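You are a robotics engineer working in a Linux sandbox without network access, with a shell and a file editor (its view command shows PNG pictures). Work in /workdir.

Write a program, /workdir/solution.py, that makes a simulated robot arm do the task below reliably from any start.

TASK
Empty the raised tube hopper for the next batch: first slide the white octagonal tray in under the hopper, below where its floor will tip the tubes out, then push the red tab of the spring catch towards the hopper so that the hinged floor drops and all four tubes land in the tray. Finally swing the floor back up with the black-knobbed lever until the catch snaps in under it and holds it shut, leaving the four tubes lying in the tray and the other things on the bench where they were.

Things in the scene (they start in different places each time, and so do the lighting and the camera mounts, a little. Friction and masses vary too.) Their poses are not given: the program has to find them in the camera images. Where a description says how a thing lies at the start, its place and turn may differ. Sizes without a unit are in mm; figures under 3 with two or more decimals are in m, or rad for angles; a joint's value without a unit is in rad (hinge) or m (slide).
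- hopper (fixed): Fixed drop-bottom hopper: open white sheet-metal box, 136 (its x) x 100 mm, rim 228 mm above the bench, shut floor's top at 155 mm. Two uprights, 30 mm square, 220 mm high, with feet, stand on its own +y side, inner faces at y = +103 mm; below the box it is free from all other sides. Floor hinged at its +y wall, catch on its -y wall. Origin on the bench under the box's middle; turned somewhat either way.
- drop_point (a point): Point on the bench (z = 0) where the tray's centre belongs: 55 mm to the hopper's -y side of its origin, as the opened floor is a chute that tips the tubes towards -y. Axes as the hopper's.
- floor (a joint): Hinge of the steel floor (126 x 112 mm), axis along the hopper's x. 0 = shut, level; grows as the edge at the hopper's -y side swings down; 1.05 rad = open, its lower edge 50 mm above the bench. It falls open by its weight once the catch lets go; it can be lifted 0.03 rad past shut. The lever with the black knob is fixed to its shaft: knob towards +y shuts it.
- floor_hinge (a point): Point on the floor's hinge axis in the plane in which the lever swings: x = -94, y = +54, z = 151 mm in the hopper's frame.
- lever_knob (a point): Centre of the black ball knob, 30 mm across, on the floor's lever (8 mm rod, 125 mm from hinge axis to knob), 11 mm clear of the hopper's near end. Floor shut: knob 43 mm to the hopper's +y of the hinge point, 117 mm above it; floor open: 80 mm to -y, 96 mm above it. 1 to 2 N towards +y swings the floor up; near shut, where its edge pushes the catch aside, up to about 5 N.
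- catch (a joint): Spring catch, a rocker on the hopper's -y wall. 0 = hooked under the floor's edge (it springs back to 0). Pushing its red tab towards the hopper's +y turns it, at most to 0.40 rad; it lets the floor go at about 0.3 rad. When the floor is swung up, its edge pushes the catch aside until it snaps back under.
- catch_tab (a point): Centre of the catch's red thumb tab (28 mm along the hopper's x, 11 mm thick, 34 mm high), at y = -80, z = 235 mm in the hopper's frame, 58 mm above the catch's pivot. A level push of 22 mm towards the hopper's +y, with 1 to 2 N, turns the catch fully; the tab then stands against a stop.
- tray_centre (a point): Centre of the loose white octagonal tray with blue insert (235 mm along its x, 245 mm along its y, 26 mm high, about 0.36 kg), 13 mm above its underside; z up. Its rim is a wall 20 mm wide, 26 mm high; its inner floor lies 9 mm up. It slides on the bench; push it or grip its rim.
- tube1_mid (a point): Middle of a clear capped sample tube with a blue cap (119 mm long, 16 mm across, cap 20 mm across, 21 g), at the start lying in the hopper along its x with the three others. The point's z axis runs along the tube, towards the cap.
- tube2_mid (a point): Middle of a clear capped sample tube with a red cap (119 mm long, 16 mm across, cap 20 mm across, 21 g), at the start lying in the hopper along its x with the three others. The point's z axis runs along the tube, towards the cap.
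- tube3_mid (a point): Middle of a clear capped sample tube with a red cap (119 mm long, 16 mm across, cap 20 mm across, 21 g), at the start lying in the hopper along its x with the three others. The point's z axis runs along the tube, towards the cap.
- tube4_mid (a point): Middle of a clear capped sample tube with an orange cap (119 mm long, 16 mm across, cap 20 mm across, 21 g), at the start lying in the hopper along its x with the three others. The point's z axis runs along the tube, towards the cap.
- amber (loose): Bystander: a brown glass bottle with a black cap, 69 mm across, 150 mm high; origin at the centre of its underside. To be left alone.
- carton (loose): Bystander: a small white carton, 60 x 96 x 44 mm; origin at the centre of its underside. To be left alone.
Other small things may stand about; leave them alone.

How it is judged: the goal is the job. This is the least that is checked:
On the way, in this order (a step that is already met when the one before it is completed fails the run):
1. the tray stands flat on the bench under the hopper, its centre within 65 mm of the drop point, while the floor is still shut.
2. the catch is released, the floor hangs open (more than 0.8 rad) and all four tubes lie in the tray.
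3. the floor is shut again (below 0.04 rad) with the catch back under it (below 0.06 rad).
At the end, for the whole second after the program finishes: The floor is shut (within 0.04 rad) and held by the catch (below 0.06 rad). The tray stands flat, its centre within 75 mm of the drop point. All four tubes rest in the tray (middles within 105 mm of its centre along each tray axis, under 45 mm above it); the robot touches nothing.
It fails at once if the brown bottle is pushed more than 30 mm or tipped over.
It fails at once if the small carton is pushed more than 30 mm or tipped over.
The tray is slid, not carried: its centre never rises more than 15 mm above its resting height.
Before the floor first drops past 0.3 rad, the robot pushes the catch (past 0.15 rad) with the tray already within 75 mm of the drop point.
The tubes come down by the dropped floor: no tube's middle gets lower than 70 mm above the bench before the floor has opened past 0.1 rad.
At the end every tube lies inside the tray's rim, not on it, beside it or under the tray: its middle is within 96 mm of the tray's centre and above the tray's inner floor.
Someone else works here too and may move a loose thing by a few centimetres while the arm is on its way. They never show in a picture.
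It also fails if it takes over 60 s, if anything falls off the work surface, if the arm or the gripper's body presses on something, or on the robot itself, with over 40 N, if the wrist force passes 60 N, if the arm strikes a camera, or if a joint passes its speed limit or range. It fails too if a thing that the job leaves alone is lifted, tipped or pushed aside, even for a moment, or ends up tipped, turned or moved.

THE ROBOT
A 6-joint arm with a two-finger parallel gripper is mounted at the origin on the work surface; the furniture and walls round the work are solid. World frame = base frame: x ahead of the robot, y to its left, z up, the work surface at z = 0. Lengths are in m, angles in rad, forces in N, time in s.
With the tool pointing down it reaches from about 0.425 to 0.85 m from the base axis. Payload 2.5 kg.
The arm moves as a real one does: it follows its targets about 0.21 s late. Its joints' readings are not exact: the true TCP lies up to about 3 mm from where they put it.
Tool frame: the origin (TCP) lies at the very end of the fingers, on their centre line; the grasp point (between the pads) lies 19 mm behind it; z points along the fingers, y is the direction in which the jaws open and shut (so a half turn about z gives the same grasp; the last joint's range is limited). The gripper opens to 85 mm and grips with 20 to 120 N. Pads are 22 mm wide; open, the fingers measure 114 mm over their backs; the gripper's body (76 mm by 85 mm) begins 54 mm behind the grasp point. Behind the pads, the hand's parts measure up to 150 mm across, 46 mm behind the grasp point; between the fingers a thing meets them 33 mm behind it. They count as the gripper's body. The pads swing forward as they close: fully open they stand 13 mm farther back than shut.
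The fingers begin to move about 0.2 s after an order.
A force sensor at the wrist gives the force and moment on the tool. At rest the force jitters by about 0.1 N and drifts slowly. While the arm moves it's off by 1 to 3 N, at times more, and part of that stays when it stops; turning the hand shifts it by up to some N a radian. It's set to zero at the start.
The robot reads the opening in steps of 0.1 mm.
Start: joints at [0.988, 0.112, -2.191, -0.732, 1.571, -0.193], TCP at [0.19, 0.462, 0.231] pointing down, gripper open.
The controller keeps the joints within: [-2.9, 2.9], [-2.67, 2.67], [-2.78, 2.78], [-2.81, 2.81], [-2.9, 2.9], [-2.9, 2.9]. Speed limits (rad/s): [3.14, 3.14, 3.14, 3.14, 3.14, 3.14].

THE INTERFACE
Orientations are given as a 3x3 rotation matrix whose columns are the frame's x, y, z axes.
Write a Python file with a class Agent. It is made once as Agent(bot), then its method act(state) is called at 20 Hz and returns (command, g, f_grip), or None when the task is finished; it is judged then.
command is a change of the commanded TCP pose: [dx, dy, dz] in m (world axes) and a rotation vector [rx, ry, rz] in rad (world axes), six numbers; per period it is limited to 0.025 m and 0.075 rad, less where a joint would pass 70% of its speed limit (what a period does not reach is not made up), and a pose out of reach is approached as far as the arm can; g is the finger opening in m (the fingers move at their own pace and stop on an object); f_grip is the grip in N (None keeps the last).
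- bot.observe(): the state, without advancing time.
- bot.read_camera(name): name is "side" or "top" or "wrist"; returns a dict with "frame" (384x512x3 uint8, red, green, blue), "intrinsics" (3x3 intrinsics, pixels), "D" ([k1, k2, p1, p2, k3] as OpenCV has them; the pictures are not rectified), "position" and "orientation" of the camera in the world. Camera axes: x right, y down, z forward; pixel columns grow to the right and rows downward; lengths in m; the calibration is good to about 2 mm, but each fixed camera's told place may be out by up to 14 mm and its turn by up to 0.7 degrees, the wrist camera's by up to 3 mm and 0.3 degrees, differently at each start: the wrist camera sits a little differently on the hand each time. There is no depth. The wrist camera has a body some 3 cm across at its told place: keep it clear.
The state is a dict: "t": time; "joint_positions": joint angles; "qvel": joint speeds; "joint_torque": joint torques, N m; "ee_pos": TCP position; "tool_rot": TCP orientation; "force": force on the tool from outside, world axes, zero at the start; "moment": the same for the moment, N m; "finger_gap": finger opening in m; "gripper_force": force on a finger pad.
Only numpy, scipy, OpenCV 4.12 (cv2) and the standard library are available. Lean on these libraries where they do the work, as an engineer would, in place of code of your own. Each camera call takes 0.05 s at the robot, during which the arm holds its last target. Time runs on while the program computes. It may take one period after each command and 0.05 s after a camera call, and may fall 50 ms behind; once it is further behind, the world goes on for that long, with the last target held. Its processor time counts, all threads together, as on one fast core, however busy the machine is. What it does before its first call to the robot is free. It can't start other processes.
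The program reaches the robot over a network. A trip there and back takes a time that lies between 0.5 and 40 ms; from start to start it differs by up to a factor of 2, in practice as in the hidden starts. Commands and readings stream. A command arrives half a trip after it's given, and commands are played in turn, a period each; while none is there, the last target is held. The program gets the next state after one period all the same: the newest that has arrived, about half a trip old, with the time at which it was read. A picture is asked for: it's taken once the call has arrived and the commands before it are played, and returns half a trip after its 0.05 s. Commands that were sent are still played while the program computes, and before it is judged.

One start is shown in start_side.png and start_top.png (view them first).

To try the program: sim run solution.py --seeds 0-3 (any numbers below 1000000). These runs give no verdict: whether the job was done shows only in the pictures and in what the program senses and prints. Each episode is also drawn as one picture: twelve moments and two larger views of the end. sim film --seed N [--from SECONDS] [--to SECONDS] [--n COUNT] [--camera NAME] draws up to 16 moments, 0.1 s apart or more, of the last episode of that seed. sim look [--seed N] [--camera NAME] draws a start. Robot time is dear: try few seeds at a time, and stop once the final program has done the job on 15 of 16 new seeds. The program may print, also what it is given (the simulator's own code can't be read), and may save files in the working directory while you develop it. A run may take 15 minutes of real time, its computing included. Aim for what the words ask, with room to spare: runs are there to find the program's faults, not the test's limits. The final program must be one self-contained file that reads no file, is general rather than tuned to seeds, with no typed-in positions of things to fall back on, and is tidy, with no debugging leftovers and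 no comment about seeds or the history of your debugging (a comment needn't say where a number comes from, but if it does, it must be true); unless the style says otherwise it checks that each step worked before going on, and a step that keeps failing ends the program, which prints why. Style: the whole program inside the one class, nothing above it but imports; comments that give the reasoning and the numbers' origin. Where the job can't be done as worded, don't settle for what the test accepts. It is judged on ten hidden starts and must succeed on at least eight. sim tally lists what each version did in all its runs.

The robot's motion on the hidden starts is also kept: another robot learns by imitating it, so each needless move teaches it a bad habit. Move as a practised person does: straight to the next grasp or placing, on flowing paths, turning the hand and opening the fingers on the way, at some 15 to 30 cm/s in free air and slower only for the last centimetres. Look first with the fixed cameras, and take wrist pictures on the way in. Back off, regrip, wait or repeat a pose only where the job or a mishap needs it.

View /workdir/start_side.png

View /workdir/start_top.png

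```bash
cd /workdir; ls -la; sim --help; sim run --help; sim look --help; sim film --help; nproc; python3 -V
```

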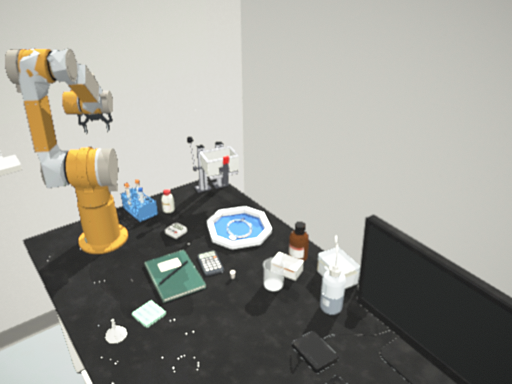

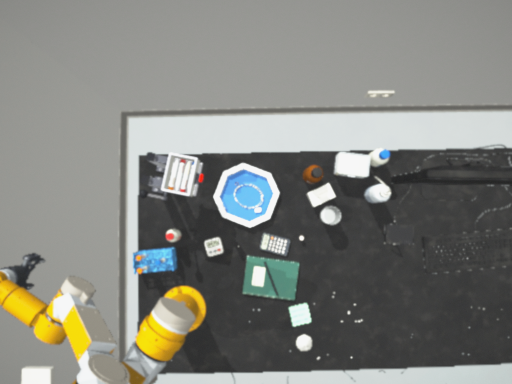

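```text
total 460
drwxr-xr-x  3 agent agent   4096 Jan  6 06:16 .
drwxr-xr-x 23 root  root    4096 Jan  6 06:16 ..
drwxr-xr-x  2 agent agent   4096 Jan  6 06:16 pics
-rw-r--r--  1 agent agent 232220 Jan  1  1970 start_side.png
-rw-r--r--  1 agent agent 222418 Jan  1  1970 start_top.png
usage: sim [-h] {run,look,film,tally} ...

positional arguments:
  {run,look,film,tally}

options:
  -h, --help            show this help message and exit
usage: sim run [-h] [--seeds SEEDS] [--film] program

positional arguments:
  program

options:
  -h, --help     show this help message and exit
  --seeds SEEDS
  --film
usage: sim look [-h] [--seed SEED] [--camera CAMERA]

options:
  -h, --help       show this help message and exit
  --seed SEED
  --camera CAMERA
usage: sim film [-h] [--seed SEED] [--from START] [--to STOP] [--n N]
                [--camera CAMERA]

options:
  -h, --help       show this help message and exit
  --seed SEED
  --from START
  --to STOP
  --n N
  --camera CAMERA
4
Python 3.13.15
```

```bash
cd /workdir; for s in 0 1 2 3 4 5; do sim look --seed $s --camera top;  sim look --seed $s --camera side; done; sim look --seed 0 --camera wrist; sim look --seed 0; ls pics; sim tally; python3 -c "import cv2,scipy,numpy;print(cv2.__version__,scipy.__version__)"; python3 -c "import matplotlib"
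```

```text
picture: /workdir/pics/look_1.png
picture: /workdir/pics/look_2.png
picture: /workdir/pics/look_3.png
picture: /workdir/pics/look_4.png
picture: /workdir/pics/look_5.png
picture: /workdir/pics/look_6.png
picture: /workdir/pics/look_7.png
picture: /workdir/pics/look_8.png
picture: /workdir/pics/look_9.png
picture: /workdir/pics/look_10.png
picture: /workdir/pics/look_11.png
picture: /workdir/pics/look_12.png
picture: /workdir/pics/look_13.png
picture: /workdir/pics/look_14.png
look_1.png
look_10.png
look_11.png
look_12.png
look_13.png
look_14.png
look_2.png
look_3.png
look_4.png
look_5.png
look_6.png
look_7.png
look_8.png
look_9.png
no runs yet
4.12.0 1.16.1
Traceback (most recent call last):
  File "<string>", line 1, in <module>
    import matplotlib
ModuleNotFoundError: No module named 'matplotlib'
```

```bash
cd /workdir; mkdir -p d; cat > cap.py <<'E'
import numpy as np, pickle, os, glob
class Agent:
    def __init__(s,bot):
        s.bot=bot
    def act(s,st):
        np.set_printoptions(precision=4,suppress=True)
        o={n:s.bot.read_camera(n) for n in ['side','top','wrist']}
        o['st']=st
        k=len(glob.glob('/workdir/d/c*.pkl'))
        pickle.dump(o,open(f'/workdir/d/c{k}.pkl','wb'))
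        if k<2:
          print(st)
          for n in ['side','top','wrist']: print(n,{a:b for a,b in o[n].items() if a!='frame'})
        return None
E
sim run cap.py --seeds 0-1; ls d; python3 -c "
import cv2,numpy as np
I=[cv2.imread(f'pics/look_{i}.png') for i in range(1,15)]
print([i.shape for i in I])
cv2.imwrite('a.png',np.vstack([np.hstack(I[0:6:2]),np.hstack(I[6:12:2]),np.hstack(I[1:6:2]),np.hstack(I[7:12:2])]))"
```

View /workdir/a.png

View /workdir/pics/look_13.png

```text
seed 0: ran (1.47 s)
  peaks (forces smoothed over 0.04 s; joint_speed as a share of its limit): {'wrist_N': 0.04, 'joint_speed': 0.0}
  printed:
    {'t': 0.0, 'joint_positions': array([ 0.9875,  0.1115, -2.191 , -0.7272,  1.5708, -0.1925]), 'qvel': array([ 0.0011, -0.0009, -0.0019, -0.0012, -0.0016,  0.    ]), 'joint_torque': array([  0.0436, -30.2683,  22.295 ,  -5.8954,  -0.0095,   0.0212]), 'ee_pos': array([0.1899, 0.4614, 0.2302]), 'tool_rot': array([[ 0.3809,  0.9246, -0.0025],
           [ 0.9246, -0.3809, -0.0038],
           [-0.0045, -0.0009, -1.    ]]), 'force': array([0., 0., 0.]), 'moment': array([-0.    , -0.0005,  0.0003]), 'gripper_force': 0.0, 'finger_gap': 0.085342}
    side {'intrinsics': array([[450.7351,   0.    , 248.2469],
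           [  0.    , 450.7351, 192.94  ],
           [  0.    ,   0.    ,   1.    ]]), 'D': array([-0.012,  0.   ,  0.   ,  0.   ,  0.   ]), 'position': array([-0.388 , -1.4689,  1.0419]), 'orientation': array([[ 0.7989, -0.334 ,  0.5002],
           [-0.6009, -0.4063,  0.6884],
           [-0.0267, -0.8505, -0.5253]])}
    top {'intrinsics': array([[363.625 ,   0.    , 258.5435],
           [  0.    , 363.625 , 187.4444],
           [  0.    ,   0.    ,   1.    ]]), 'D': array([-0.0396,  0.    ,  0.    ,  0.    ,  0.    ]), 'position': array([ 0.3986, -0.293 ,  1.4864]), 'orientation': array([[-0.003 , -0.9984,  0.057 ],
           [-1.    ,  0.0029, -0.001 ],
           [ 0.0008, -0.057 , -0.9984]])}
    wrist {'intrinsics': array([[348.1712,   0.    , 255.2508],
           [  0.    , 348.1712, 191.1876],
           [  0.    ,   0.    ,   1.    ]]), 'D': array([-0.0074,  0.    ,  0.    ,  0.    ,  0.    ]), 'position': array([0.2179, 0.5288, 0.3735]), 'orientation': array([[ 0.9246, -0.3644, -0.1113],
           [-0.381 , -0.8839, -0.2711],
           [ 0.0004,  0.293 , -0.9561]])}
seed 1: ran (1.48 s)
  peaks (forces smoothed over 0.04 s; joint_speed as a share of its limit): {'wrist_N': 0.04, 'joint_speed': 0.0}
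  printed:
    {'t': 0.0, 'joint_positions': array([ 0.9875,  0.1115, -2.1911, -0.7272,  1.5708, -0.1925]), 'qvel': array([-0.0002,  0.    , -0.0017, -0.0005,  0.0019,  0.0016]), 'joint_torque': array([  0.0551, -30.3377,  22.3212,  -5.8876,   0.049 ,   0.0493]), 'ee_pos': array([0.1899, 0.4614, 0.2302]), 'tool_rot': array([[ 0.3809,  0.9246, -0.0026],
           [ 0.9246, -0.3809, -0.0039],
           [-0.0046, -0.0009, -1.    ]]), 'force': array([0., 0., 0.]), 'moment': array([0.0061, 0.0041, 0.0023]), 'gripper_force': 0.0, 'finger_gap': 0.085342}
    side {'intrinsics': array([[450.7351,   0.    , 248.2469],
           [  0.    , 450.7351, 192.94  ],
           [  0.    ,   0.    ,   1.    ]]), 'D': array([-0.012,  0.   ,  0.   ,  0.   ,  0.   ]), 'position': array([-0.3702, -1.4647,  1.066 ]), 'orientation': array([[ 0.8028, -0.3345,  0.4936],
           [-0.5962, -0.4361,  0.6741],
           [-0.0103, -0.8354, -0.5495]])}
    top {'intrinsics': array([[363.625 ,   0.    , 258.5435],
           [  0.    , 363.625 , 187.4444],
           [  0.    ,   0.    ,   1.    ]]), 'D': array([-0.0396,  0.    ,  0.    ,  0.    ,  0.    ]), 'position': array([ 0.3885, -0.3007,  1.4755]), 'orientation': array([[-0.019 , -0.9993,  0.0331],
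           [-0.9998,  0.019 , -0.0013],
           [ 0.0006, -0.0331, -0.9995]])}
    wrist {'intrinsics': array([[348.1712,   0.    , 255.2508],
           [  0.    , 348.1712, 191.1876],
           [  0.    ,   0.    ,   1.    ]]), 'D': array([-0.0074,  0.    ,  0.    ,  0.    ,  0.    ]), 'position': array([0.2179, 0.5288, 0.3735]), 'orientation': array([[ 0.9246, -0.3644, -0.1113],
           [-0.381 , -0.8839, -0.2711],
           [ 0.0004,  0.293 , -0.9561]])}
2 run
c0.pkl
c1.pkl
[(384, 512, 3), (384, 512, 3), (384, 512, 3), (384, 512, 3), (384, 512, 3), (384, 512, 3), (384, 512, 3), (384, 512, 3), (384, 512, 3), (384, 512, 3), (384, 512, 3), (384, 512, 3), (384, 512, 3), (384, 512, 3)]
```

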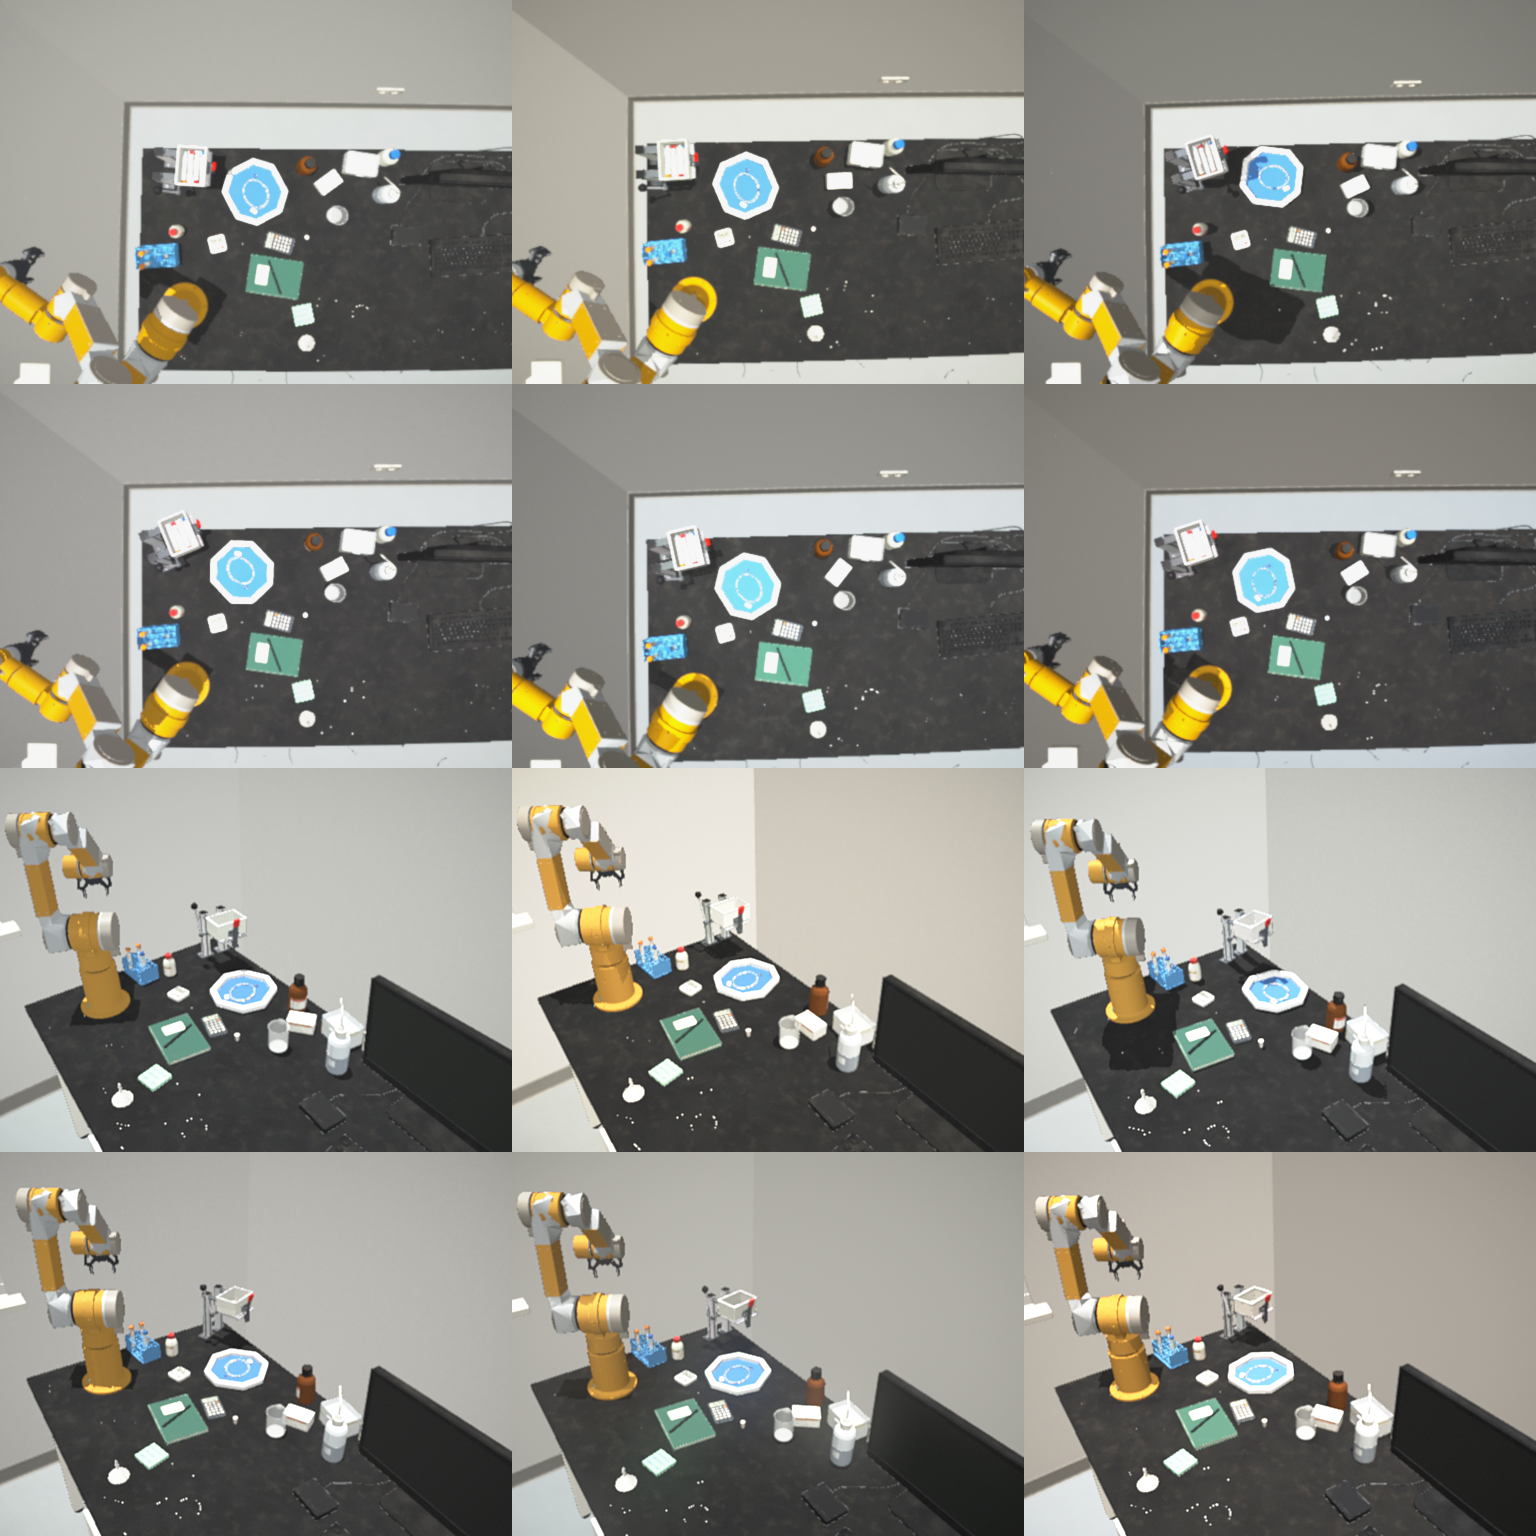

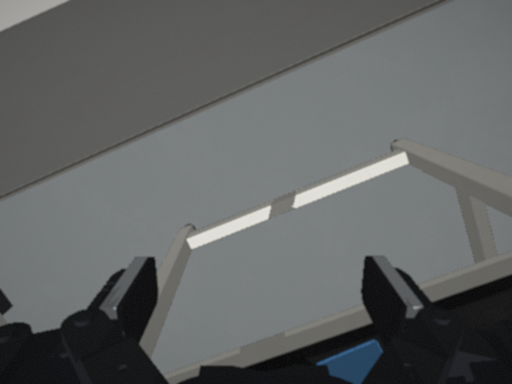

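```bash
cd /workdir; python3 -c "
import cv2,numpy as np,pickle
I=[cv2.imread(f'pics/look_{i}.png') for i in range(1,15)]
z=lambda a:cv2.resize(a,None,fx=4,fy=4,interpolation=cv2.INTER_CUBIC)
T=[z(i[115:245,125:300]) for i in I[0:12:2]]
cv2.imwrite('a.png',np.vstack([np.hstack(T[0:2]),np.hstack(T[2:4]),np.hstack(T[4:6])]))
T=[z(i[110:250,150:300]) for i in I[1:12:2]]
cv2.imwrite('b.png',np.vstack([np.hstack(T[0:3]),np.hstack(T[3:6])]))
o=pickle.load(open('d/c0.pkl','rb'))
def bp(c,uv,z):
    r=cv2.undistortPoints(np.array([[uv]],float),c['intrinsics'],c['D']).ravel();d=c['orientation']@np.r_[r,1];return (c['position']+d*(z-c['position'][2])/d[2]).round(3)
c=o['top']
for n,uv,z_ in [('hop',(192,166),.228),('tab',(214,167),.24),('tray',(255,191),.026),('amber',(307,165),.05),('carton',(328,182),.04),('timer',(217,243),.02),('calc',(280,242),.02),('pill',(176,230),.08),('corner',(143,148),0),('rack',(158,256),.05),('glass',(337,214),.09),('wallbase',(250,104),-.75)]: print(n,bp(c,uv,z_))
s=o['st'];w=o['wrist'];print(s['tool_rot'].T@(w['position']-s['ee_pos']),s['tool_rot'].T@w['orientation'])
"
```

View /workdir/a.png

View /workdir/b.png

```text
hop [ 0.508 -0.075  0.228]
tab [ 0.502 -0.152  0.24 ]
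tray [ 0.423 -0.288  0.026]
amber [ 0.52  -0.495  0.05 ]
carton [ 0.452 -0.578  0.04 ]
timer [ 0.218 -0.133  0.02 ]
calc [ 0.217 -0.384  0.02 ]
pill [0.278 0.017 0.08 ]
corner [0.608 0.167 0.   ]
rack [0.175 0.096 0.05 ]
glass [ 0.328 -0.599  0.09 ]
wallbase [ 0.979 -0.26  -0.75 ]
[ 0.07233139  0.00017274 -0.14362106] [[-6.37687875e-05 -9.57423437e-01 -2.88687301e-01]
 [ 9.99999156e-01 -4.35667309e-04  1.22398650e-03]
 [-1.29764498e-03 -2.88686979e-01  9.57422657e-01]]
```

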